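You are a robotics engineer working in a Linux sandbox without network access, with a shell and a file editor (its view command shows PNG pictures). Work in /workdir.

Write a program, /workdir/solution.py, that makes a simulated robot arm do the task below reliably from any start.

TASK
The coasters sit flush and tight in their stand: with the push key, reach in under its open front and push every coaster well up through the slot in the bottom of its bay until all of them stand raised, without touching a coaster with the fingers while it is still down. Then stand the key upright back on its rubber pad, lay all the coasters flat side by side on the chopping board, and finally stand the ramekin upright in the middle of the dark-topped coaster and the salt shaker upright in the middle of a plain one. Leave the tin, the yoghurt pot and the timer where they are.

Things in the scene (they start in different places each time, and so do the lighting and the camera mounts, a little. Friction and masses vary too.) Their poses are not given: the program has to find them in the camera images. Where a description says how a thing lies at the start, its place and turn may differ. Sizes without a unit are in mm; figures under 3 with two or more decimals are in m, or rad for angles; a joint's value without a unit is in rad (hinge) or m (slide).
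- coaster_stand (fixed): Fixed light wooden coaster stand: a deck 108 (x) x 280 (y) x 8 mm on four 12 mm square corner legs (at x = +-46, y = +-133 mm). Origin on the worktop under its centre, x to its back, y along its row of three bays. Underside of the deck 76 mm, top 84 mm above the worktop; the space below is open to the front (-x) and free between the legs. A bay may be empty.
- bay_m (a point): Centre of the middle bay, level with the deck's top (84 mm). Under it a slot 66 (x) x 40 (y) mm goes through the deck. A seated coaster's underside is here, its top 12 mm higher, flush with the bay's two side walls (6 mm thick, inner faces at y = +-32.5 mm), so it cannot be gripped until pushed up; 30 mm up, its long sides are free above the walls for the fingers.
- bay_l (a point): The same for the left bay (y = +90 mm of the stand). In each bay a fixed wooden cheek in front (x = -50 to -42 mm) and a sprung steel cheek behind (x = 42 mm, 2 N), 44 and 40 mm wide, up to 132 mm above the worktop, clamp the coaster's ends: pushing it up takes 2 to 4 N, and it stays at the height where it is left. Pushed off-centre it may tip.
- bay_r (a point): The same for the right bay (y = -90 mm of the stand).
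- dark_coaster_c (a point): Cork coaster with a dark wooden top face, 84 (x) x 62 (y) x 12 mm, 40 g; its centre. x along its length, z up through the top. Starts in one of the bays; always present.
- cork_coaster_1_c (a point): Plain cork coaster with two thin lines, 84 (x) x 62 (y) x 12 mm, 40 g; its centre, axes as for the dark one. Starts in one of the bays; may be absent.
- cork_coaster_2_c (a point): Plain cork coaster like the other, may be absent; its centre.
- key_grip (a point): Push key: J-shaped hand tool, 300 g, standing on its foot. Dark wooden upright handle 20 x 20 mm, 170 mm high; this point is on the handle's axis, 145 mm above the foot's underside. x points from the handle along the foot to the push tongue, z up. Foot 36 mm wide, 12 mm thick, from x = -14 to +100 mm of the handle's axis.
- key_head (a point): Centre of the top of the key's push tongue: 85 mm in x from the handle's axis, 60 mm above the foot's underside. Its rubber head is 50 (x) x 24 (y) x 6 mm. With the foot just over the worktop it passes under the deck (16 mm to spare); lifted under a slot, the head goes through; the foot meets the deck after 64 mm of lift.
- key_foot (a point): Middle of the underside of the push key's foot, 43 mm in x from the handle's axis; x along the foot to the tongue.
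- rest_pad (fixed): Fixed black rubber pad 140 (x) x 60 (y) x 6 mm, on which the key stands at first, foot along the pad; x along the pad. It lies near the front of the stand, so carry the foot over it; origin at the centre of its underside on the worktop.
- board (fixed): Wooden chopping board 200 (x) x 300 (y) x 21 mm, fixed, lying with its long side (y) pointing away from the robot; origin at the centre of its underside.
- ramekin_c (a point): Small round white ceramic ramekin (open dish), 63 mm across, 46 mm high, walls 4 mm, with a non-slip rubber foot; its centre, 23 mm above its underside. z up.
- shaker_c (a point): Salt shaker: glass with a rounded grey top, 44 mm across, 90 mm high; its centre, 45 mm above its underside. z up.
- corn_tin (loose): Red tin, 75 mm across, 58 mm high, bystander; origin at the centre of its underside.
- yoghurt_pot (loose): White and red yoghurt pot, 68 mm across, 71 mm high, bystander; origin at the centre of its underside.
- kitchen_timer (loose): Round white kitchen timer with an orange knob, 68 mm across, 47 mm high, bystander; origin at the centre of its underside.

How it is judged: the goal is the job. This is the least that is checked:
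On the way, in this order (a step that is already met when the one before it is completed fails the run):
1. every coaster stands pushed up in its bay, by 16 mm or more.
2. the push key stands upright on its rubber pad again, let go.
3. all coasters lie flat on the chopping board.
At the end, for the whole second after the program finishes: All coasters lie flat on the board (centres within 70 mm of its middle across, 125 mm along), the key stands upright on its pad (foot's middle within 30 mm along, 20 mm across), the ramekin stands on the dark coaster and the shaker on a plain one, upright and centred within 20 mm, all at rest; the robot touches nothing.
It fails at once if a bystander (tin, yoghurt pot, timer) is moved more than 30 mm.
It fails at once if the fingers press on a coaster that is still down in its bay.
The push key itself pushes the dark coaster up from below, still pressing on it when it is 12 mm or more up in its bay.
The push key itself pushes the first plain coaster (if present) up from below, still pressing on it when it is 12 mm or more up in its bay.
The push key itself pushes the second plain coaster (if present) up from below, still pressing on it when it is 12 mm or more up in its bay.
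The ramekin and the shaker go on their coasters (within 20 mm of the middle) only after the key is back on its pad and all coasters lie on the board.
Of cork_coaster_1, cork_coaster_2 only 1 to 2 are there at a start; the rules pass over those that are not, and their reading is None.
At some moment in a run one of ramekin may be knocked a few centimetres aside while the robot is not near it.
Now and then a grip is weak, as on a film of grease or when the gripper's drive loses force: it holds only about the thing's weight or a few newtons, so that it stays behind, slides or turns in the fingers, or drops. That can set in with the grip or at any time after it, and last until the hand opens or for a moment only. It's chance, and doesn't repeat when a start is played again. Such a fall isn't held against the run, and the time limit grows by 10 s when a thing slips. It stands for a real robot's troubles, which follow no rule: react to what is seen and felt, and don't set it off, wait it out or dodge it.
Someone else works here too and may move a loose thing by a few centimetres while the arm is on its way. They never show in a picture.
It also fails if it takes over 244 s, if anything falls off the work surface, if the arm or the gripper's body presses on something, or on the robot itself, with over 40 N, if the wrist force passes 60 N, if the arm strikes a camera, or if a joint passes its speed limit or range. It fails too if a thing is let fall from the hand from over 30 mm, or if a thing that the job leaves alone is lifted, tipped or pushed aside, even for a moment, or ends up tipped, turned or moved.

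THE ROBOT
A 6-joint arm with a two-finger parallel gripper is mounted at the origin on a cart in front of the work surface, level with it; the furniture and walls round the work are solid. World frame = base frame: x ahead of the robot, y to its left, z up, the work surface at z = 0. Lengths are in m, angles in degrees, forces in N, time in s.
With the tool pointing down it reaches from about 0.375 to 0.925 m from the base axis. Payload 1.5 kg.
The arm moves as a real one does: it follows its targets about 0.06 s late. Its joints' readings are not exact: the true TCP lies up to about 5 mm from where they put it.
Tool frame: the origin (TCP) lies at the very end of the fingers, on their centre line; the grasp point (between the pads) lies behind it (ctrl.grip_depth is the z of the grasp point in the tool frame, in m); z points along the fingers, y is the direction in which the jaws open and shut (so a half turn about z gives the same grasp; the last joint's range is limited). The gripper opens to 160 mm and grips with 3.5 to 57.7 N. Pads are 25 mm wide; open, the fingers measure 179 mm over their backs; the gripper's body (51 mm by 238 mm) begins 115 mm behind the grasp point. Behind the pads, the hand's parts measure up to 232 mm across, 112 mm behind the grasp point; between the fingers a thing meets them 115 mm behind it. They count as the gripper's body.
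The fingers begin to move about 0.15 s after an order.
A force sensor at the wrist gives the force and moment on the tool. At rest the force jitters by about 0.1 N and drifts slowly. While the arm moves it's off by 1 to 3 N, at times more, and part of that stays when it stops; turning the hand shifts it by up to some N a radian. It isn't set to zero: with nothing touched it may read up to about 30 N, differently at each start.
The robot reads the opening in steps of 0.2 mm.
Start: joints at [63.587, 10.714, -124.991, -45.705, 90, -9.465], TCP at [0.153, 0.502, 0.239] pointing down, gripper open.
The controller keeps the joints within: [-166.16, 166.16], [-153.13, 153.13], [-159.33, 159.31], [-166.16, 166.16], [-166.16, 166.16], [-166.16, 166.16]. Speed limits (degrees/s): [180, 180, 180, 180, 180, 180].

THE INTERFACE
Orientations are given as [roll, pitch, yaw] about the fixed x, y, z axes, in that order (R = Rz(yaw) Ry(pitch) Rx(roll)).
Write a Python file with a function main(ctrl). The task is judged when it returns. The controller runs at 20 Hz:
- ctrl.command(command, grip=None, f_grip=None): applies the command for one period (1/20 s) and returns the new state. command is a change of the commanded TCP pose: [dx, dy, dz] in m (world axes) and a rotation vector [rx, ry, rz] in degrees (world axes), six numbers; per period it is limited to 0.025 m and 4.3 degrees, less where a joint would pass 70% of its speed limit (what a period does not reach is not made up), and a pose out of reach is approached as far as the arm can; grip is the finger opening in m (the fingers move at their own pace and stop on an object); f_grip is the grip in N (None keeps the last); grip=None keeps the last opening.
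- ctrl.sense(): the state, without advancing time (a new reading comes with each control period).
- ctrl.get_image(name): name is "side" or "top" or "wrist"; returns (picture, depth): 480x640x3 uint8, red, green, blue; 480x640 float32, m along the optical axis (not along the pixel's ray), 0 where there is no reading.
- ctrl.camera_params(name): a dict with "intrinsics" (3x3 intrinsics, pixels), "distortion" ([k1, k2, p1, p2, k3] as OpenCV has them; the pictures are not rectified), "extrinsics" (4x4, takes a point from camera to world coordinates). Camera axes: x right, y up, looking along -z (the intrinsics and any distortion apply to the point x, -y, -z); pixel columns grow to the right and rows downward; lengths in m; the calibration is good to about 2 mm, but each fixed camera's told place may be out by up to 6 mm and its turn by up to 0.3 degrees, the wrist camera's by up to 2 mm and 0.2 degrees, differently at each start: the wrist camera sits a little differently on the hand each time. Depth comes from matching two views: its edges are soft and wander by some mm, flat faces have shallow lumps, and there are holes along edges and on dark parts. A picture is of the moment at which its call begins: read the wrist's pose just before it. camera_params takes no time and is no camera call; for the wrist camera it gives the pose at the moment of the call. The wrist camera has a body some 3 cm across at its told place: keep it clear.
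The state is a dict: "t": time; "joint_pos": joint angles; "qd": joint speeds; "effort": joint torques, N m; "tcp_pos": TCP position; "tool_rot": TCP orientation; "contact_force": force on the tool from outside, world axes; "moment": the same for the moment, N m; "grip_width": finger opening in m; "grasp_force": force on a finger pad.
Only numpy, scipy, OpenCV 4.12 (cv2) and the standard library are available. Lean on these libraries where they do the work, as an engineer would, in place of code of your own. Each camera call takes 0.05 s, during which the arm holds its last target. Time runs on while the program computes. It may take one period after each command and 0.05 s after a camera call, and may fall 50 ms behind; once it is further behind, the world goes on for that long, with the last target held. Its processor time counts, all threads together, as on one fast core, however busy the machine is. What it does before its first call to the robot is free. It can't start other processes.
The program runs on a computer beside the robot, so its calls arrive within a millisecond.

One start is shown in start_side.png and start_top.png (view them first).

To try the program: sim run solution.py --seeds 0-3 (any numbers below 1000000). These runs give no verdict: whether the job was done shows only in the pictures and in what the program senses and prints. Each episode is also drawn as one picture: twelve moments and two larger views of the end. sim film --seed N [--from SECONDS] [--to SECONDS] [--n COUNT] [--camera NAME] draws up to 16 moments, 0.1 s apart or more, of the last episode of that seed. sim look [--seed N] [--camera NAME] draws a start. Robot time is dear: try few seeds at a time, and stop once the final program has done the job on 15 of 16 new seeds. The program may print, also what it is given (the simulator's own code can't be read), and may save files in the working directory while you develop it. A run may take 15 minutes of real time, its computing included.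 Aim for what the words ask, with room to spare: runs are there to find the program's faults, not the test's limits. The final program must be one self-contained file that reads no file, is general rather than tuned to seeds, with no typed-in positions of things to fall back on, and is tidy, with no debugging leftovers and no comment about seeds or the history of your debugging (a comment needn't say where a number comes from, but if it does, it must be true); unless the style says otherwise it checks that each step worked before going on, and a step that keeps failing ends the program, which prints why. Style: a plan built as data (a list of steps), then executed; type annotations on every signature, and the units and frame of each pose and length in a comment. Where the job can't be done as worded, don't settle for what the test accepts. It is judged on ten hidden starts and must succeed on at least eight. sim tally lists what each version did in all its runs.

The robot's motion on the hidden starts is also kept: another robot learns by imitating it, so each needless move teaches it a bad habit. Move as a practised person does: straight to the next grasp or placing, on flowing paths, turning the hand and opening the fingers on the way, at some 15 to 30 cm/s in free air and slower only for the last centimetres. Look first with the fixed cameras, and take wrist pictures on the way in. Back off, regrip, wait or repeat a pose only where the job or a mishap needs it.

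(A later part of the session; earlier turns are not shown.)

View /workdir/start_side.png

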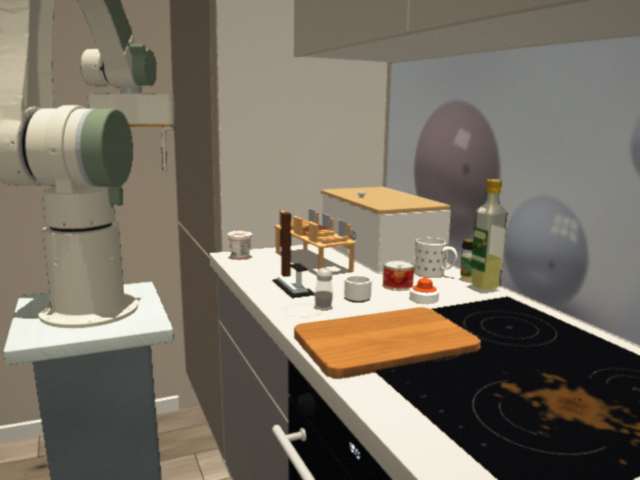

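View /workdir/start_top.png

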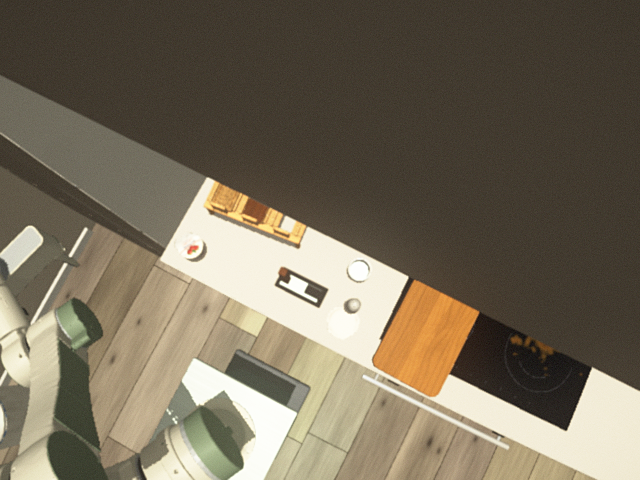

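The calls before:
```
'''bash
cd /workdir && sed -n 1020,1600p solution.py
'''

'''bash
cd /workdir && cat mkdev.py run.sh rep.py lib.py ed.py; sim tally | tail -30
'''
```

```text
        along = np.r_[0, np.cumsum(np.linalg.norm(np.diff(chain, axis=0) * self.SCALE, axis=1))]
        even = np.linspace(0, along[-1], 32)
        places = np.column_stack([np.interp(even, along, part) for part in chain.T])
        parts = np.r_[np.ones((1, 4)), 1 - np.eye(4), np.eye(4)][:, None]
        for sweep in range(60):
            inner = places[1:-1]
            pull = 0.8 * ((places[:-2] + places[2:]) / 2 - inner)
            pull[inner[:, 2] < CARRY_HEIGHT + 0.001, 2] = 0
            options = np.r_[inner + parts * pull, inner[None]]
            room = self.room(options.reshape(-1, 4)).reshape(options.shape[:2])
            allowed = room >= np.minimum(room[-1], self.ROOMY)
            gain = np.linalg.norm((options - inner) * self.SCALE, axis=2)
            places[1:-1] = options[np.argmax(np.where(allowed, gain, -1), 0), np.arange(len(inner))]
            if sweep % 20 == 19:
                breathe()
        return places


@dataclass
class Grip:
    """How a thing is to be taken."""
    hand: Array  # hand pose in the thing's frame
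    width: float  # m, the thing between the pads
    opening: float  # m, the fingers on the way in and out
    force: float  # N


KEY_OPENING, NARROW_OPENING = 0.046, 0.034  # m, fingers round the handle: as a rule; if cramped
# Hand poses in the key's frame, best first, and the margin (m) to the cabinet and to the arm's
# reach that each should have. With the jaws along the foot the key cannot pivot under load.
KEY_GRASPS = [(pose_at(z=z, yaw=np.radians(yaw), pitch=np.radians(lean)), margin)
              for z, yaw, lean, margin in (
                  (0.100, 90, 0, 0.015),
                  (0.105, 90, -7, 0.010), (0.115, 90, -12, 0.008),  # leaning off the cabinet
                  (0.125, 90, 8, 0.012), (0.140, 90, 10, 0.005),  # for a stand near the robot
                  (0.140, 90, 0, 0.003), (0.140, 90, 20, 0.003), (0.100, 0, 15, 0.005))]


def grip_for_key(scene: Scene, space: Space) -> Grip:
    """The first grasp with which the hand has room at the key and along the bays."""
    bays = [coaster.bay for coaster in scene.coasters] or BAYS
    keys = np.array([scene.key.pose] + [compose(scene.stand.pose, pose_at(-KEY_HEAD[0], y, CARRY_HEIGHT))
                                        for y in np.linspace(min(bays), max(bays), 5)])
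    lacking = []  # m
    for grasp, wanted in KEY_GRASPS:
        hands = compose(keys, grasp)
        widest = max(to_outer(hand, BODY_PROBES)[:, 1].max() for hand in hands[[0, -1]])
        margin = min(scene.wall - widest, reach_margin(hands[:, :3], hands[:, 3:]).min())
        lacking.append(max(wanted - margin, 0))
    grasp = KEY_GRASPS[np.argmin(lacking)][0]
    roomy = space.room(compose(scene.key.pose, grasp)[None], finger_probes(KEY_OPENING))[0] > 0.004
    return Grip(grasp, 0.02, KEY_OPENING if roomy else NARROW_OPENING, 50.0)


def grip_for_coaster(scene: Scene, space: Space, coaster: Coaster) -> Grip:
    """Pinch a coaster by its edges: across its width and square to it, unless the cabinet, its
    own tilt or its neighbours call for a lean or for a grip across its length.
    """
    corners = to_outer(coaster.pose, lattice(*zip(COASTER.low, COASTER.high)))  # m, world frame
    centre, in_bay = corners.mean(0), scene.in_bay(coaster)
    ground = scene.stand.pose[2] + WALL_TOP if in_bay else corners[:, 2].min()  # m, world z
    across_length = -np.copysign(np.pi / 2, coaster.pose[3])  # rad
    best, least = None, np.inf
    for turn in (0.0,) if in_bay else (0.0, across_length):
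        square = compose(coaster.pose, pose_at(yaw=turn))
        for lean in np.radians([0, 3, 6, 9, 12, 15, 18, 21, 24, -6, -12, -18]):
            hand = pose_at(*centre, *square[3:5], square[5] + lean)
            local = to_local(hand, corners)  # m, hand frame
            width = np.ptp(local[:, 1])
            shift = min(0.035 * lean, 0.01) if in_bay and lean > 0 else 0.0  # m, off the cabinet
            opening = width + 0.015 + 2 * shift
            hand = compose(hand, pose_at(0, -shift, local[1::2, 2].min() - 0.009))
            shallow = max(ground + 0.001 - to_outer(hand, finger_probes(opening))[:, 2].min(), 0)
            hand = raised(hand, shallow)
            into_wall = to_outer(hand, BODY_PROBES)[:, 1].max() + WALL_GAP - scene.wall  # m
            cost = (shallow + 0.01 * abs(lean) + 0.002 * abs(turn) + 3 * max(into_wall, 0)
                    + 0.05 * max(abs(hand[5]) - 0.4, 0))
            if not in_bay:
                cost += max(0.004 - space.room(hand[None], finger_probes(opening))[0], 0)
            if cost < least:
                best, least = Grip(compose(invert(coaster.pose), hand), width, opening, 20.0), cost
    return best


def roomiest(space: Space, hands: Array, probes: Array, yaw: float) -> int:
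    """Which of the hand poses has room for `probes` with the least turn from `yaw` (rad)."""
    room = space.room(hands, probes)
    best = int(np.argmax(np.minimum(room, 0.014) - 0.003 * np.abs(hands[:, 3] - yaw)))
    if room[best] < 0.001:
        raise Mishap("there is no room for the hand")
    return best


def choose_grip(scene: Scene, space: Space, thing: Thing, yaw: float) -> Grip:
    """How to take a thing, with the hand now turned to `yaw` (rad)."""
    if thing is scene.key:
        return grip_for_key(scene, space)
    if isinstance(thing, Coaster):
        return grip_for_coaster(scene, space, thing)
    width = 2 * thing.shape.radius  # m
    opening = width + 0.018  # m
    height = 0.012 if thing is scene.ramekin else 0.018  # m, fingertips over its underside
    turns = np.r_[yaw, np.radians(np.arange(-100, 101, 10))]
    grasps = np.array([pose_at(z=height, yaw=turn - thing.pose[3]) for turn in turns])
    best = roomiest(space, compose(thing.pose, grasps), np.r_[BODY_PROBES, finger_probes(opening)], yaw)
    return Grip(grasps[best], width, opening, 25.0)


# ----------------------------------------------------------------------------------------- the job

PICK_HOVER, PLACE_HOVER = 0.04, 0.03  # m over a thing's top or its place at the last look
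LOOK_HEIGHT = 0.22  # m, world z of the TCP for a wide look
SLIP = 0.0035  # m that a held thing may seem to have moved in the fingers
POSE_SCALE = np.array([1, 1, 1, 0.05, 0.05, 0.05])  # m that a m or a rad of a pose counts for


class Job:
    """The skills that the steps of the plan are made of."""

    def __init__(self, ctrl: Any) -> None:
        self.ctrl, self.arm = ctrl, Arm(ctrl)
        self.wrist = Camera(ctrl, "wrist", 2)
        self.scene = Scene([Camera(ctrl, name, 1).cloud() for name in ("side", "top")])
        self.held: Thing | None = None
        self.grip: Grip | None = None  # of the held thing, or of the one to be taken
        self.seen_from = self.arm.pose  # hand pose at the last wrist picture
        self.origins: dict[Thing, Array] = {}  # the pose at which each thing was first taken
        self.inspected = False

    def look(self) -> Cloud:
        """Take a wrist picture without stopping; gives its points other than hand and worktop."""
        self.arm.state = self.ctrl.sense()
        self.seen_from, half = self.arm.pose, self.arm.width / 2
        cloud = self.wrist.cloud()
        x, y, z = to_local(self.seen_from, cloud.points).T
        fingers = (z > -0.006) & (np.abs(y) > half - 0.0035) & (np.abs(y) < half + 0.03)
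        body = (z > 0.1) & (np.abs(y) < BODY_HALF + 0.01)
        if self.held is not None:
            self.held.pose = compose(self.seen_from, invert(self.grip.hand))
        cloud = self.scene.take_in(cloud[~((fingers | body) & (np.abs(x) < 0.032))], self.held)
        self.arm.breathe()
        return cloud

    def probes(self) -> Array:
        """Points (m, hand frame) that stand for the hand and what it holds."""
        if self.held is None:
            return np.r_[BODY_PROBES, finger_probes(self.arm.width), finger_probes(self.arm.opening)]
        return np.r_[BODY_PROBES, finger_probes(self.arm.width),
                     to_local(self.grip.hand, PROBES[self.held.shape])]

    def travel(self, space: Space, goal: Array, rise: float = 0.02) -> None:
        """Queue a clear curve to a hand pose, slowing towards its end."""
        curve = space.arch(self.arm.end, goal, self.probes(), rise)
        to_go = np.linalg.norm(curve[:, :3] - goal[:3], axis=1)  # m
        self.arm.add(curve, np.minimum(NEAR_SPEED + 2 * to_go, FREE_SPEED))

    def hover_pose(self, thing: Thing) -> Array:
        """The hand pose from which the hand comes straight down on a thing."""
        hand = compose(thing.pose, self.grip.hand)
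        return raised(hand, thing.pose[2] + thing.shape.high[2] + PICK_HOVER - hand[2])

    def search(self, thing: Thing) -> None:
        """Look for a lost thing from high over where it was last known."""
        x, y = thing.pose[:2]
        view = pose_at(np.clip(x, self.scene.edge + 0.07, self.scene.cupboard[0]),
                       min(y, self.scene.wall - BODY_HALF - 0.03), LOOK_HEIGHT)
        self.travel(Space(self.scene), view)
        self.arm.finish(early=3)
        if not self.scene.find(thing, self.look(), 0.3):
            raise Mishap(f"the {thing.name} is not to be seen where it could be taken")
        thing.lost = False

    def pick(self, thing: Thing) -> None:
        """Take a thing, aiming again from a wrist picture on the way down."""
        arm, scene = self.arm, self.scene
        if thing.pose is None:
            spots = scene.spots(thing, scene.heights, 0)
            thing.pose = spots[0] if spots else (scene.stand.pose + scene.board.pose) / 2
            thing.lost = not spots
        if thing.lost:
            self.search(thing)
        for _ in range(4):
            space = Space(scene, thing)
            self.grip = choose_grip(scene, space, thing, arm.end[3])
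            arm.opening = self.grip.opening
            arm.breathe()
            self.travel(Space(scene), self.hover_pose(thing))
            aim = compose(thing.pose, self.grip.hand)
            arm.run(left=arm.add([aim], NEAR_SPEED * (1 + 4 * (arm.end[2] - aim[2]))) - 2)
            self.see(thing)
            if isinstance(thing, Coaster):
                self.grip = choose_grip(scene, space, thing, aim[3])
                arm.opening = self.grip.opening
            hand = compose(thing.pose, self.grip.hand)
            if np.linalg.norm((hand - aim) * POSE_SCALE) < 0.014:
                arm.steer(hand, 3)
                break
            arm.queue.clear()
            arm.add([raised(arm.end, 0.01)], NEAR_SPEED)
        else:
            raise Mishap(f"the {thing.name} does not stay where it is seen")
        self.take(thing)

    def see(self, thing: Thing) -> None:
        """Find a thing that is not in the hand in a new wrist picture."""
        cloud = self.look()
        if not self.scene.find(thing, cloud):
            thing.lost = True
            raise Mishap(f"the {thing.name} is not where it should be")
        if thing is self.scene.key and not self.origins:
            self.scene.find_pad(cloud)

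    def take(self, thing: Thing) -> None:
        """Close the fingers on a thing as the hand arrives, and check that they hold it."""
        arm = self.arm
        arm.finish(early=4)
        arm.close(self.grip.force)
        if abs(arm.width - self.grip.width) > (0.0013 if thing is self.scene.key else 0.005):
            thing.lost = True
            raise Mishap(f"the fingers closed to {arm.width * 1000:.0f} mm on the {thing.name}")
        self.scene.erase(thing)
        self.origins.setdefault(thing, levelled(thing.pose))
        self.inspected = False
        in_hand = compose(invert(arm.pose), thing.pose)
        middle = to_outer(in_hand, np.array([0, 0, thing.shape.high[2] / 2]))  # m, hand frame
        in_hand[1] -= middle[1]  # the jaws centre what they hold
        self.held, self.grip.hand, arm.held_width = thing, invert(in_hand), arm.width

    def slip(self, cloud: Cloud) -> float:
        """How far (m) the held thing has moved in the fingers; the grip is corrected if it has."""
        thing, expected = self.held, self.held.pose
        if not self.scene.follow(thing, cloud, self.seen_from, self.arm.width):
            raise Mishap(f"the {thing.name} is not to be seen in the hand")
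        probes = PROBES[thing.shape]
        moved = np.linalg.norm(to_outer(thing.pose, probes) - to_outer(expected, probes), axis=1).max()
        if moved > SLIP:
            self.grip.hand = compose(invert(thing.pose), self.seen_from)
        return moved

    def let_go(self, opening: float) -> None:
        """End the queued descent and open the fingers to `opening` (m)."""
        thing = self.held
        self.arm.land()
        thing.pose, self.held = compose(self.arm.pose, invert(self.grip.hand)), None
        self.arm.release(opening)

    def set_down(self, rise: float) -> None:
        """Let go, start a retreat to `rise` (m) over the thing and see where it stands."""
        arm, thing = self.arm, self.held
        self.let_go(min(self.grip.opening, self.grip.width + 0.026))
        arm.add([raised(arm.end, thing.pose[2] + thing.shape.high[2] + rise - arm.end[2])],
                KEY_SPEED)
        arm.tick()
        self.see(thing)

    def check_grip(self, cloud: Cloud) -> None:
        """Make sure that the held thing sits in the fingers as it did."""
        if self.slip(cloud) > SLIP:
            raise Mishap(f"the {self.held.name} has slipped in the fingers")

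    def lift_key(self) -> KeyRouter:
        """Have the key in the hand at its carrying height; gives a router for it."""
        arm, scene = self.arm, self.scene
        if self.held is not scene.key:
            self.pick(scene.key)
        key = compose(arm.end, invert(self.grip.hand))
        lift = scene.stand.pose[2] + CARRY_HEIGHT - key[2]  # m
        if lift > 0.002:
            arm.add([raised(arm.end, lift)], NEAR_SPEED / 2)
            arm.tighten_corner()
        return KeyRouter(Space(scene, scene.key), self.grip.hand)

    def carry_key(self, router: KeyRouter, goal: Array, rise: float, speed: float) -> None:
        """Carry the key to a place (see KeyRouter), check it there and start it on a vertical
        move of `rise` (m) at `speed` (m/s).
        """
        arm = self.arm
        start = router.place(compose(arm.end, invert(self.grip.hand)))
        arm.add(*router.route(start, goal, arm.breathe))
        arm.lifts.clear()
        arm.tighten_corner(3)
        left = max(arm.add([raised(arm.end, rise)], speed) - 2, 0)
        while len(arm.queue) > left:
            arm.tick()
            if len(arm.queue) > left + 8 and arm.feels_lighter():
                self.check_grip(self.look())
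        self.check_grip(self.look())

    # The steps, each with the test of whether it is done.

    def survey(self) -> None:
        """Head for the key, passing where the wrist camera sees the whole stand."""
        arm, scene = self.arm, self.scene
        space = Space(scene)
        self.grip = grip_for_key(scene, space)
        arm.opening = KEY_OPENING
        hover, (x, y) = self.hover_pose(scene.key), scene.stand.pose[:2]
        view = pose_at(np.clip(hover[0] - 0.03, x - 0.16, x),
                       min(np.clip(hover[1] + 0.08, y - 0.11, y + 0.11), scene.wall - 0.16),
                       LOOK_HEIGHT + 0.01)
        self.travel(space, view, rise=0)
        before = len(arm.queue)
        self.travel(space, hover, rise=0)
        arm.run(left=max(len(arm.queue) - before - 2, 0))
        cloud = self.look()
        scene.find_stand(cloud[~scene.shows(scene.key, cloud, 0.015)])
        arm.breathe()
        scene.find_seated_coasters(cloud)
        if scene.find(scene.key, cloud):
            scene.find_pad(cloud)

    def surveyed(self) -> bool:
        """Whether the coasters are known."""
        return bool(self.scene.coasters)

    def push_up(self, coaster: Coaster) -> None:
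        """Bring the key under a coaster, push it up, see how it stands and come down again."""
        arm, scene = self.arm, self.scene
        router = self.lift_key()
        stroke = DECK_TOP + PUSH_LIFT - KEY_HEAD[2] - CARRY_HEIGHT  # m
        self.carry_key(router, router.under(coaster.bay), stroke, 0.7 * NEAR_SPEED)
        arm.finish(early=2)
        cloud = self.look()
        if scene.find(coaster, cloud, 0.01):
            lift = to_local(scene.stand.pose, coaster.pose[:3])[2] - DECK_TOP  # m
            coaster.pushed = lift > PUSH_LIFT - 0.007
        self.check_grip(cloud)
        arm.add([raised(arm.end, -stroke)], NEAR_SPEED)
        arm.tighten_corner()
        if not coaster.pushed:
            raise Mishap(f"the {coaster.name} is not seen well raised")

    def is_pushed(self, coaster: Coaster) -> bool:
        """Whether a coaster has been seen raised."""
        return coaster.pushed

    def return_key(self) -> None:
        """Stand the key in the middle of its pad."""
        scene = self.scene
        router = self.lift_key()
        rest = compose(raised(scene.pad.pose, PAD.high[2]), invert(KEY_FOOT))
        drop = CARRY_HEIGHT - PAD.high[2]  # m
        self.carry_key(router, router.place(raised(rest, drop)), 0.0005 - drop, TOUCH_SPEED / 2)
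        self.set_down(0.02)

    def key_is_back(self) -> bool:
        """Whether the key stands free on its pad."""
        key, pad = self.scene.key, self.scene.pad
        if self.held is key or key.lost:
            return False
        x, y, z, yaw = compose(invert(pad.pose), compose(key.pose, KEY_FOOT))[:4]
        return abs(x) < 0.02 and abs(y) < 0.012 and abs(z - PAD.high[2]) < 0.004 and abs(yaw) < 0.3

    def carry_over(self, thing: Thing, base: Thing, spot: Array) -> None:
        """Stand a thing at `spot`, a pose in the frame of `base`, and see how it stands."""
        arm, scene = self.arm, self.scene
        if self.held is not thing:
            self.pick(thing)
        taken_at = arm.end[2]  # m, world z
        in_bay = isinstance(thing, Coaster) and scene.in_bay(thing)
        rise = scene.stand.pose[2] + STAND.high[2] - thing.pose[2] if in_bay else 0.0  # m
        arm.add([raised(arm.end, max(rise, 0) + 0.018)], NEAR_SPEED)
        space = Space(scene, thing)
        yaw = self.placing_yaw(space, base, spot)
        self.travel(space, raised(self.placing_pose(base, spot, yaw), PLACE_HOVER))
        while arm.queue and arm.pose[2] < taken_at + 0.008:
            arm.tick()
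        if isinstance(thing, Coaster):  # it may settle in the fingers, and cannot be stood down
            self.slip(self.look())
        else:
            self.check_grip(self.look())
        hand = self.placing_pose(base, spot, yaw)
        arm.steer(raised(hand, PLACE_HOVER), max(len(arm.queue), 1))
        arm.run(left=self.queue_descent(hand) - 2)
        cloud = self.look()
        self.slip(cloud)
        if isinstance(base, Coaster):
            scene.recheck(base, cloud, self.wrist.eye)
            if not self.lies_on_board(base):
                raise Mishap(f"the {base.name} no longer lies where it should")
        hand = self.placing_pose(base, spot, yaw)
        if np.linalg.norm((hand - arm.end) * POSE_SCALE) > 0.006:
            arm.queue.clear()
            arm.add([raised(hand, 0.02)], NEAR_SPEED)
            self.queue_descent(hand)
        arm.steer(hand, 3)
        if Space(scene, thing).room(raised(hand, 0.028)[None], finger_probes(arm.width + 0.01))[0] < 0:
            raise Mishap(f"something is in the way of the {thing.name}")
        self.set_down(0.04 if thing is scene.ramekin else 0.02)

    def queue_descent(self, hand: Array) -> int:
        """Queue a descent to a hand pose that is slow for the last millimetres; gives its periods."""
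        return self.arm.add([raised(hand, 0.005), hand], np.array([NEAR_SPEED, TOUCH_SPEED]))

    def placing_yaw(self, space: Space, base: Thing, spot: Array) -> float:
        """The hand's yaw (rad) for setting down: along the row for a coaster, else with room."""
        if isinstance(self.held, Coaster):
            return base.pose[3]
        turns = np.r_[self.arm.end[3], np.radians(np.arange(-100, 101, 10))]
        hands = np.tile(raised(self.placing_pose(base, spot, 0), 0.01), (len(turns), 1))
        hands[:, 3] = turns
        probes = np.r_[BODY_PROBES, finger_probes(self.grip.opening)]
        return turns[roomiest(space, hands, probes, turns[0])]

    def placing_pose(self, base: Thing, spot: Array, yaw: float) -> Array:
        """The hand pose, turned to `yaw` (rad), that brings the held thing lowest over `spot` of
        `base`: with the thing level, unless a leaning finger would then land first.
        """
        goal, shape = compose(base.pose, spot)[:3], self.held.shape  # m, world frame
        in_hand = invert(self.grip.hand)
        lowest = np.r_[to_outer(in_hand, PROBES[shape]), finger_probes(self.grip.width + 0.02)]
        options = []
        for share in (1, 0.75, 0.5, 0.25, 0):
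            hand = pose_at(0, 0, 0, yaw, self.grip.hand[4], share * self.grip.hand[5])
            middle = to_outer(hand, in_hand[:3])
            hand[:3] = goal - [*middle[:2], to_outer(hand, lowest)[:, 2].min() - 0.0005]
            options.append((hand[2] + middle[2], hand))
        return options[np.argmin([height for height, _ in options])][1]

    def lay(self, coaster: Coaster, along: float) -> None:
        """Lay a coaster on the board's centre line, `along` (m) from its middle. A thing that is
        on it or on its way to it is first put back where it came from.
        """
        for thing in (self.scene.ramekin, self.scene.shaker):
            if thing is self.held or (thing in self.origins
                                      and np.hypot(*(thing.pose - coaster.pose)[:2]) < 0.07):
                self.carry_over(thing, Thing("worktop", BOARD, self.origins[thing]), pose_at())
        self.carry_over(coaster, self.scene.board, pose_at(along, 0, BOARD.high[2]))

    def lies_on_board(self, coaster: Coaster) -> bool:
        """Whether a coaster lies flat and well within the board."""
        pose = compose(invert(self.scene.board.pose), coaster.pose)
        return (self.held is not coaster and not coaster.lost and tilt(pose) < 0.08
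                and abs(pose[0]) < 0.117 and abs(pose[1]) < 0.055
                and abs(pose[2] - BOARD.high[2]) < 0.005)

    def stand_on(self, thing: Thing, coaster: Coaster) -> None:
        """Stand the ramekin or the shaker in the middle of a coaster."""
        self.carry_over(thing, coaster, pose_at(z=COASTER.high[2]))

    def stands_on(self, thing: Thing, coaster: Coaster) -> bool:
        """Whether a thing stands free in the middle of a coaster."""
        if self.held is thing or thing.lost or thing.pose is None:
            return False
        x, y, z = to_local(coaster.pose, thing.pose[:3])
        return np.hypot(x, y) < 0.012 and abs(z - COASTER.high[2]) < 0.006

    def recover(self) -> None:
        """After a mishap: stop, ease off, and get to where the step can start again."""
        arm, thing = self.arm, self.held
        if thing is not None and arm.held_width - arm.width > 0.004:
            thing.pose = levelled(compose(arm.pose, invert(self.grip.hand)))
            thing.lost, self.held, arm.held_width = True, None, None
        arm.ease_off()
        if self.held is None:
            if arm.state["grasp_force"] > 1 and arm.width > 0.008:
                arm.release(self.grip.opening)
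            arm.add([raised(arm.end, np.clip(LOOK_HEIGHT - arm.end[2], 0, 0.06))], KEY_SPEED)
        elif not isinstance(thing, Coaster):
            self.regrip()

    def regrip(self) -> None:
        """Stand the held thing down where it is, if that is safe, and take it afresh."""
        arm, scene, thing = self.arm, self.scene, self.held
        self.slip(self.look())
        ground = scene.ground_under(thing)
        if ground is None:
            return
        hand = self.off_wall(compose(pose_at(*thing.pose[:2], ground, thing.pose[3]), self.grip.hand))
        if arm.end[2] > hand[2] + 0.008:
            arm.add([raised(hand, 0.006)], NEAR_SPEED)
        arm.add([hand], TOUCH_SPEED / 2)
        self.let_go(self.grip.width + 0.014)
        if not scene.follow(thing, self.look(), self.seen_from, arm.width):
            thing.lost = True
            raise Mishap(f"the {thing.name} is not where it was stood down")
        self.grip = choose_grip(scene, Space(scene, thing), thing, arm.end[3])
        arm.add([self.off_wall(compose(thing.pose, self.grip.hand))], NEAR_SPEED)
        self.take(thing)

    def off_wall(self, hand: Array) -> Array:
        """A hand pose, moved away from the cabinet if the hand or its camera would touch that."""
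        excess = to_outer(hand, BODY_PROBES)[:, 1].max() + WALL_GAP - self.scene.wall  # m
        return hand - pose_at(y=max(excess, 0))

    def inspect(self, settings: Sequence[tuple[Thing, Coaster]]) -> None:
        """Come to rest clear of everything and see that the things still stand on their coasters."""
        self.arm.finish()
        cloud = self.look()
        for thing, coaster in settings:
            thing.lost = not self.scene.find(thing, cloud)
            if not self.stands_on(thing, coaster):
                self.scene.recheck(coaster, cloud, self.wrist.eye)
        self.inspected = True

    def is_inspected(self) -> bool:
        """Whether nothing has been handled since the last inspection."""
        return self.inspected


# ---------------------------------------------------------------------------------------- the plan

ATTEMPTS = 6  # times that a step may be tried
COASTER_PITCH = 0.1  # m between the coasters' middles on the board


@dataclass(eq=False)
class Step:
    """A skill, the test of whether it is done, and what both apply to."""
    title: str
    act: Callable[[], None]
    done: Callable[[], bool]
    attempts: int = 0


def build_plan(job: Job) -> list[Step]:
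    """The steps of the job for the coasters that the survey has found."""
    scene = job.scene
    dark = next(coaster for coaster in scene.coasters if coaster.dark)
    plain = [coaster for coaster in scene.coasters if not coaster.dark]
    row = [*plain[1:], dark, plain[0]]  # on the board, away from the robot
    settings = [(scene.shaker, plain[0]), (scene.ramekin, dark)]
    along = {coaster: COASTER_PITCH * (i - (len(row) - 1) / 2) for i, coaster in enumerate(row)}
    return [
        *(Step(f"push up the {c.name}", partial(job.push_up, c), partial(job.is_pushed, c))
          for c in reversed(scene.coasters)),
        Step("stand the key on its pad", job.return_key, job.key_is_back),
        *(Step(f"lay the {c.name} on the board", partial(job.lay, c, along[c]),
               partial(job.lies_on_board, c)) for c in scene.coasters),
        *(Step(f"stand the {thing.name} on the {c.name}", partial(job.stand_on, thing, c),
               partial(job.stands_on, thing, c))
          for thing, c in settings),
        Step("inspect the result", partial(job.inspect, settings), job.is_inspected),
    ]


def execute(job: Job, plan: Sequence[Step]) -> None:
    """Always do the first step that is not done; a step that keeps failing ends the job."""
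    trouble: Mishap | None = None
    while step := next((step for step in plan if not step.done()), None):
        step.attempts += 1
        if step.attempts > ATTEMPTS:
            raise Mishap(f"could not {step.title}: {trouble or 'its check kept failing'}")
        try:
            if trouble is not None:
                job.recover()
            print(f"{job.arm.state['t']:6.1f} s  {step.title}")
            step.act()
            trouble = None
        except Mishap as mishap:
            trouble = mishap
            print(f"{job.arm.state['t']:6.1f} s  mishap: {mishap}")


def main(ctrl: Any) -> None:
    """Do the job, or say why it could not be done."""
    try:
        job = Job(ctrl)
        execute(job, [Step("survey the stand on the way to the key", job.survey, job.surveyed)])
        execute(job, build_plan(job))
        print(f"{job.arm.state['t']:6.1f} s  done")
    except Mishap as mishap:
        print(f"stopped: {mishap}")
```

```text
"""dev.py = solution.py + a recorder (states, pictures, traces)."""
import sys
s=open('/workdir/solution.py').read()
s+='''

_main=main
def main(ctrl):
    import pickle,time,traceback,sys
    rec={'cmd':[],'pics':[],'ev':[]}
    class W:
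        grip_depth=ctrl.grip_depth
        def sense(s): return ctrl.sense()
        def camera_params(s,n):
            s.p=ctrl.camera_params(n); return s.p
        def get_image(s,n):
            st=ctrl.sense(); r=ctrl.get_image(n); rec['pics'].append((n,st,s.p,r[0],r[1])); return r
        def command(s,c,g=None,f=None):
            st=ctrl.command(c,g,f); rec['cmd'].append((np.array(c),g,f,st)); return st
    def trace(cls,name):
        f=getattr(cls,name)
        def g(self,*a,**k):
            th=a[0] if a and isinstance(a[0],Thing) else None
            b=None if th is None or th.pose is None else th.pose.copy()
            t0=time.process_time(); r=f(self,*a,**k)
            rec['ev'].append((ctrl.sense()['t'],name,len(rec['pics'])-1,th and th.name,b,None if th is None or th.pose is None else th.pose.copy(),r if isinstance(r,(bool,float,np.floating)) else None,time.process_time()-t0))
            if cls is Scene: rec['scene']=self
            return r
        setattr(cls,name,g)
    for n in ('find','follow','find_coaster','take_in'): trace(Scene,n)
    trace(Job,'slip'); trace(Space,'__init__'); trace(Space,'arch'); trace(KeyRouter,'route')
    try: _main(W())
    except Exception: traceback.print_exc(file=sys.stdout)
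    sc=rec.pop('scene',None)
    if sc: rec['final']={t.name:t.pose for t in [sc.stand,sc.board,sc.key,sc.pad,sc.ramekin,sc.shaker,*sc.coasters]};rec['heights']=sc.heights;rec['wall']=sc.wall;rec['floor']=sc.floor
    rec['pics']=[(n,st,p,cv2.imencode('.png',a)[1],cv2.imencode('.png',np.clip(np.round(d*1e4),0,65535).astype(np.uint16))[1]) for n,st,p,a,d in rec['pics'][:70]]
    fn=f'/workdir/data/r_{time.time():.3f}.pkl'; pickle.dump(rec,open(fn,'wb')); print('REC',fn)
'''
open('/workdir/dev.py','w').write(s)
#!/bin/bash
cd /workdir; python3 mkdev.py; sim run dev.py --seeds $1 > last.txt; python3 - <<'P'
import re,os
t=open('/workdir/last.txt').read()
for blk in re.split(r'(?m)^(?=seed \d+:)',t):
    m=re.match(r'seed (\d+):',blk);f=re.search(r'REC (\S+)',blk)
    if m and f: os.rename(f[1],f'/workdir/data/run{m[1]}.pkl')
print(re.sub(r'.*REC.*\n','',t))
P
cat last.txt >> all.txt
import sys,pickle,numpy as np,cv2
np.set_printoptions(linewidth=200,precision=1,suppress=True)
def load(seed):
    r=pickle.load(open(f'data/run{seed}.pkl','rb'))
    r['pics']=[p if p[3].ndim==3 else (*p[:3],cv2.imdecode(p[3],-1),cv2.imdecode(p[4],-1).astype(np.float32)/1e4) for p in r['pics']]
    return r
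def f(p): return None if p is None else np.r_[p[:3]*1000,np.degrees(p[3:])]
def events(r,t0=0,t1=999,names=('find','follow','slip','find_coaster')):
    for t,n,pi,th,b,a,res,dt in r['ev']:
        if t0<=t<=t1 and n in names: print('%6.2f %-7s pic%-3d %-24s'%(t,n,pi,th),f(a),'d',None if a is None or b is None else f(a-b),res if not isinstance(res,float) else round(res*1000,1),'%.0fms'%(dt*1000))
def plot(r,t0=0,t1=999,fn='m.png'):
    st=[c[3] for c in r['cmd'] if t0<=c[3]['t']<=t1];T=np.array([s['t'] for s in st]);P=np.array([s['tcp_pos'] for s in st])
    V=np.r_[0,np.linalg.norm(np.diff(P,axis=0),axis=1)/np.diff(T)];F=np.array([s['contact_force'] for s in st]);M=np.array([s['moment'] for s in st])
    rows=[('pos',P,-0.45,0.7),('speed',V[:,None],0,0.4),('force',F-np.median(F[:10],0),-12,12),('moment',M-np.median(M[:10],0),-1.5,1.5),('width mm, grasp N',np.array([[s['grip_width']*1000,s['grasp_force']] for s in st]),0,110)]
    W,H=1900,200;img=np.full((H*len(rows),W,3),255,np.uint8);X=lambda t:((t-T[0])/(T[-1]-T[0])*(W-1))
    for i,(n,Y,lo,hi) in enumerate(rows):
        for t in np.arange(np.ceil(T[0]),T[-1],1 if T[-1]-T[0]<40 else 2): cv2.line(img,(int(X(t)),i*H),(int(X(t)),i*H+H),(230,230,230));cv2.putText(img,'%d'%t,(int(X(t)),i*H+H-4),0,.35,(0,0,0))
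        for p in r['pics']: cv2.line(img,(int(X(p[1]['t'])),i*H),(int(X(p[1]['t'])),i*H+15),(200,0,200),2)
        y0=int(i*H+H-(0-lo)/(hi-lo)*H);cv2.line(img,(0,y0),(W,y0),(180,180,180));cv2.line(img,(0,i*H),(W,i*H),(0,0,0))
        for y,c in zip(Y.T,[(0,0,255),(0,160,0),(255,0,0)]): cv2.polylines(img,[np.c_[X(T),i*H+H-np.clip((y-lo)/(hi-lo),0,1)*H].astype(np.int32)],False,c)
        cv2.putText(img,f'{n} {lo}..{hi}',(5,i*H+28),0,.5,(0,0,0))
    cv2.imwrite(fn,img)
def pics(r,idx,fn='m2.png',sc=0.75):
    ims=[]
    for i in idx:
        im=cv2.resize(r['pics'][i][3][...,::-1],None,fx=sc,fy=sc,interpolation=cv2.INTER_AREA);cv2.putText(im,'%d t=%.1f'%(i,r['pics'][i][1]['t']),(5,int(470*sc)),0,.6,(0,255,255),2);ims.append(im)
    n=int(3/sc)
    while len(ims)%n: ims.append(ims[0]*0)
    cv2.imwrite(fn,np.vstack([np.hstack(ims[i:i+n]) for i in range(0,len(ims),n)]))
if __name__=='__main__':
    r=load(sys.argv[1]);a=[float(x) for x in sys.argv[2:4]] or [0,999]
    events(r,*a);plot(r,*a);idx=[i for i,p in enumerate(r['pics']) if a[0]<=p[1]['t']<=a[1] and p[0]=='wrist'];pics(r,idx,sc=0.5 if len(idx)>16 else 0.75)
from rep import *
import solution as S
from scipy.spatial.transform import Rotation as Ro
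class M:
    def __init__(s,p): s.p=p
    def camera_params(s,n): return s.p[2]
    def get_image(s,n): return s.p[3],s.p[4]
def cl(r,i): return S.Camera(M(r['pics'][i]),r['pics'][i][0],2 if r['pics'][i][0]=='wrist' else 1).cloud()
def hand(st): return np.r_[st['tcp_pos'],(Ro.from_euler('xyz',st['tool_rot'],degrees=True)*S.DOWN).as_euler('ZYX')]
class Ed:
    def __enter__(s): s.t=open('/workdir/solution.py').read(); return s
    def __exit__(s,e,*a):
        if e is None: open('/workdir/solution.py','w').write(s.t)
    def r(s,a,b):
        assert s.t.count(a)==1,(s.t.count(a),a); s.t=s.t.replace(a,b)
    def between(s,a,b,new):
        assert s.t.count(a)==1,(s.t.count(a),a); i=s.t.index(a);j=s.t.index(b,i+1); s.t=s.t[:i]+new+s.t[j:]
version 1, probe.py: 2 runs, on seeds 0-1; peak wrist force 0 N, highest fall 0 mm, largest shift of a thing to be left alone 0 mm
version 2, probe.py: 38 runs, on seeds 2-39; peak wrist force 0 N, highest fall 0 mm, largest shift of a thing to be left alone 0 mm
version 3, probe2.py: 1 runs, on seeds 2; peak wrist force 2 N, highest fall 0 mm, largest shift of a thing to be left alone 0 mm
version 4, dev.py: 1 runs, on seeds 2; peak wrist force 7 N, highest fall 0 mm, largest shift of a thing to be left alone 0 mm
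version 5, dev.py: 1 runs, on seeds 2; peak wrist force 6 N, highest fall 0 mm, largest shift of a thing to be left alone 0 mm
version 6, dev.py: 1 runs, on seeds 2; peak wrist force 8 N, highest fall 0 mm, largest shift of a thing to be left alone 0 mm
version 7, dev.py: 4 runs, on seeds 0-3; peak wrist force 46 N, highest fall 0 mm, largest shift of a thing to be left alone 0 mm
version 8, dev.py: 4 runs, on seeds 0-1,36,39; peak wrist force 21 N, highest fall 0 mm, largest shift of a thing to be left alone 0 mm
version 9, dev.py: 4 runs, on seeds 0-1,36,39; peak wrist force 14 N, highest fall 3 mm, largest shift of a thing to be left alone 0 mm
version 10, dev.py: 4 runs, on seeds 4-6,36; peak wrist force 43 N, highest fall 0 mm, largest shift of a thing to be left alone 0 mm
The program as it stands hasn't run.
```

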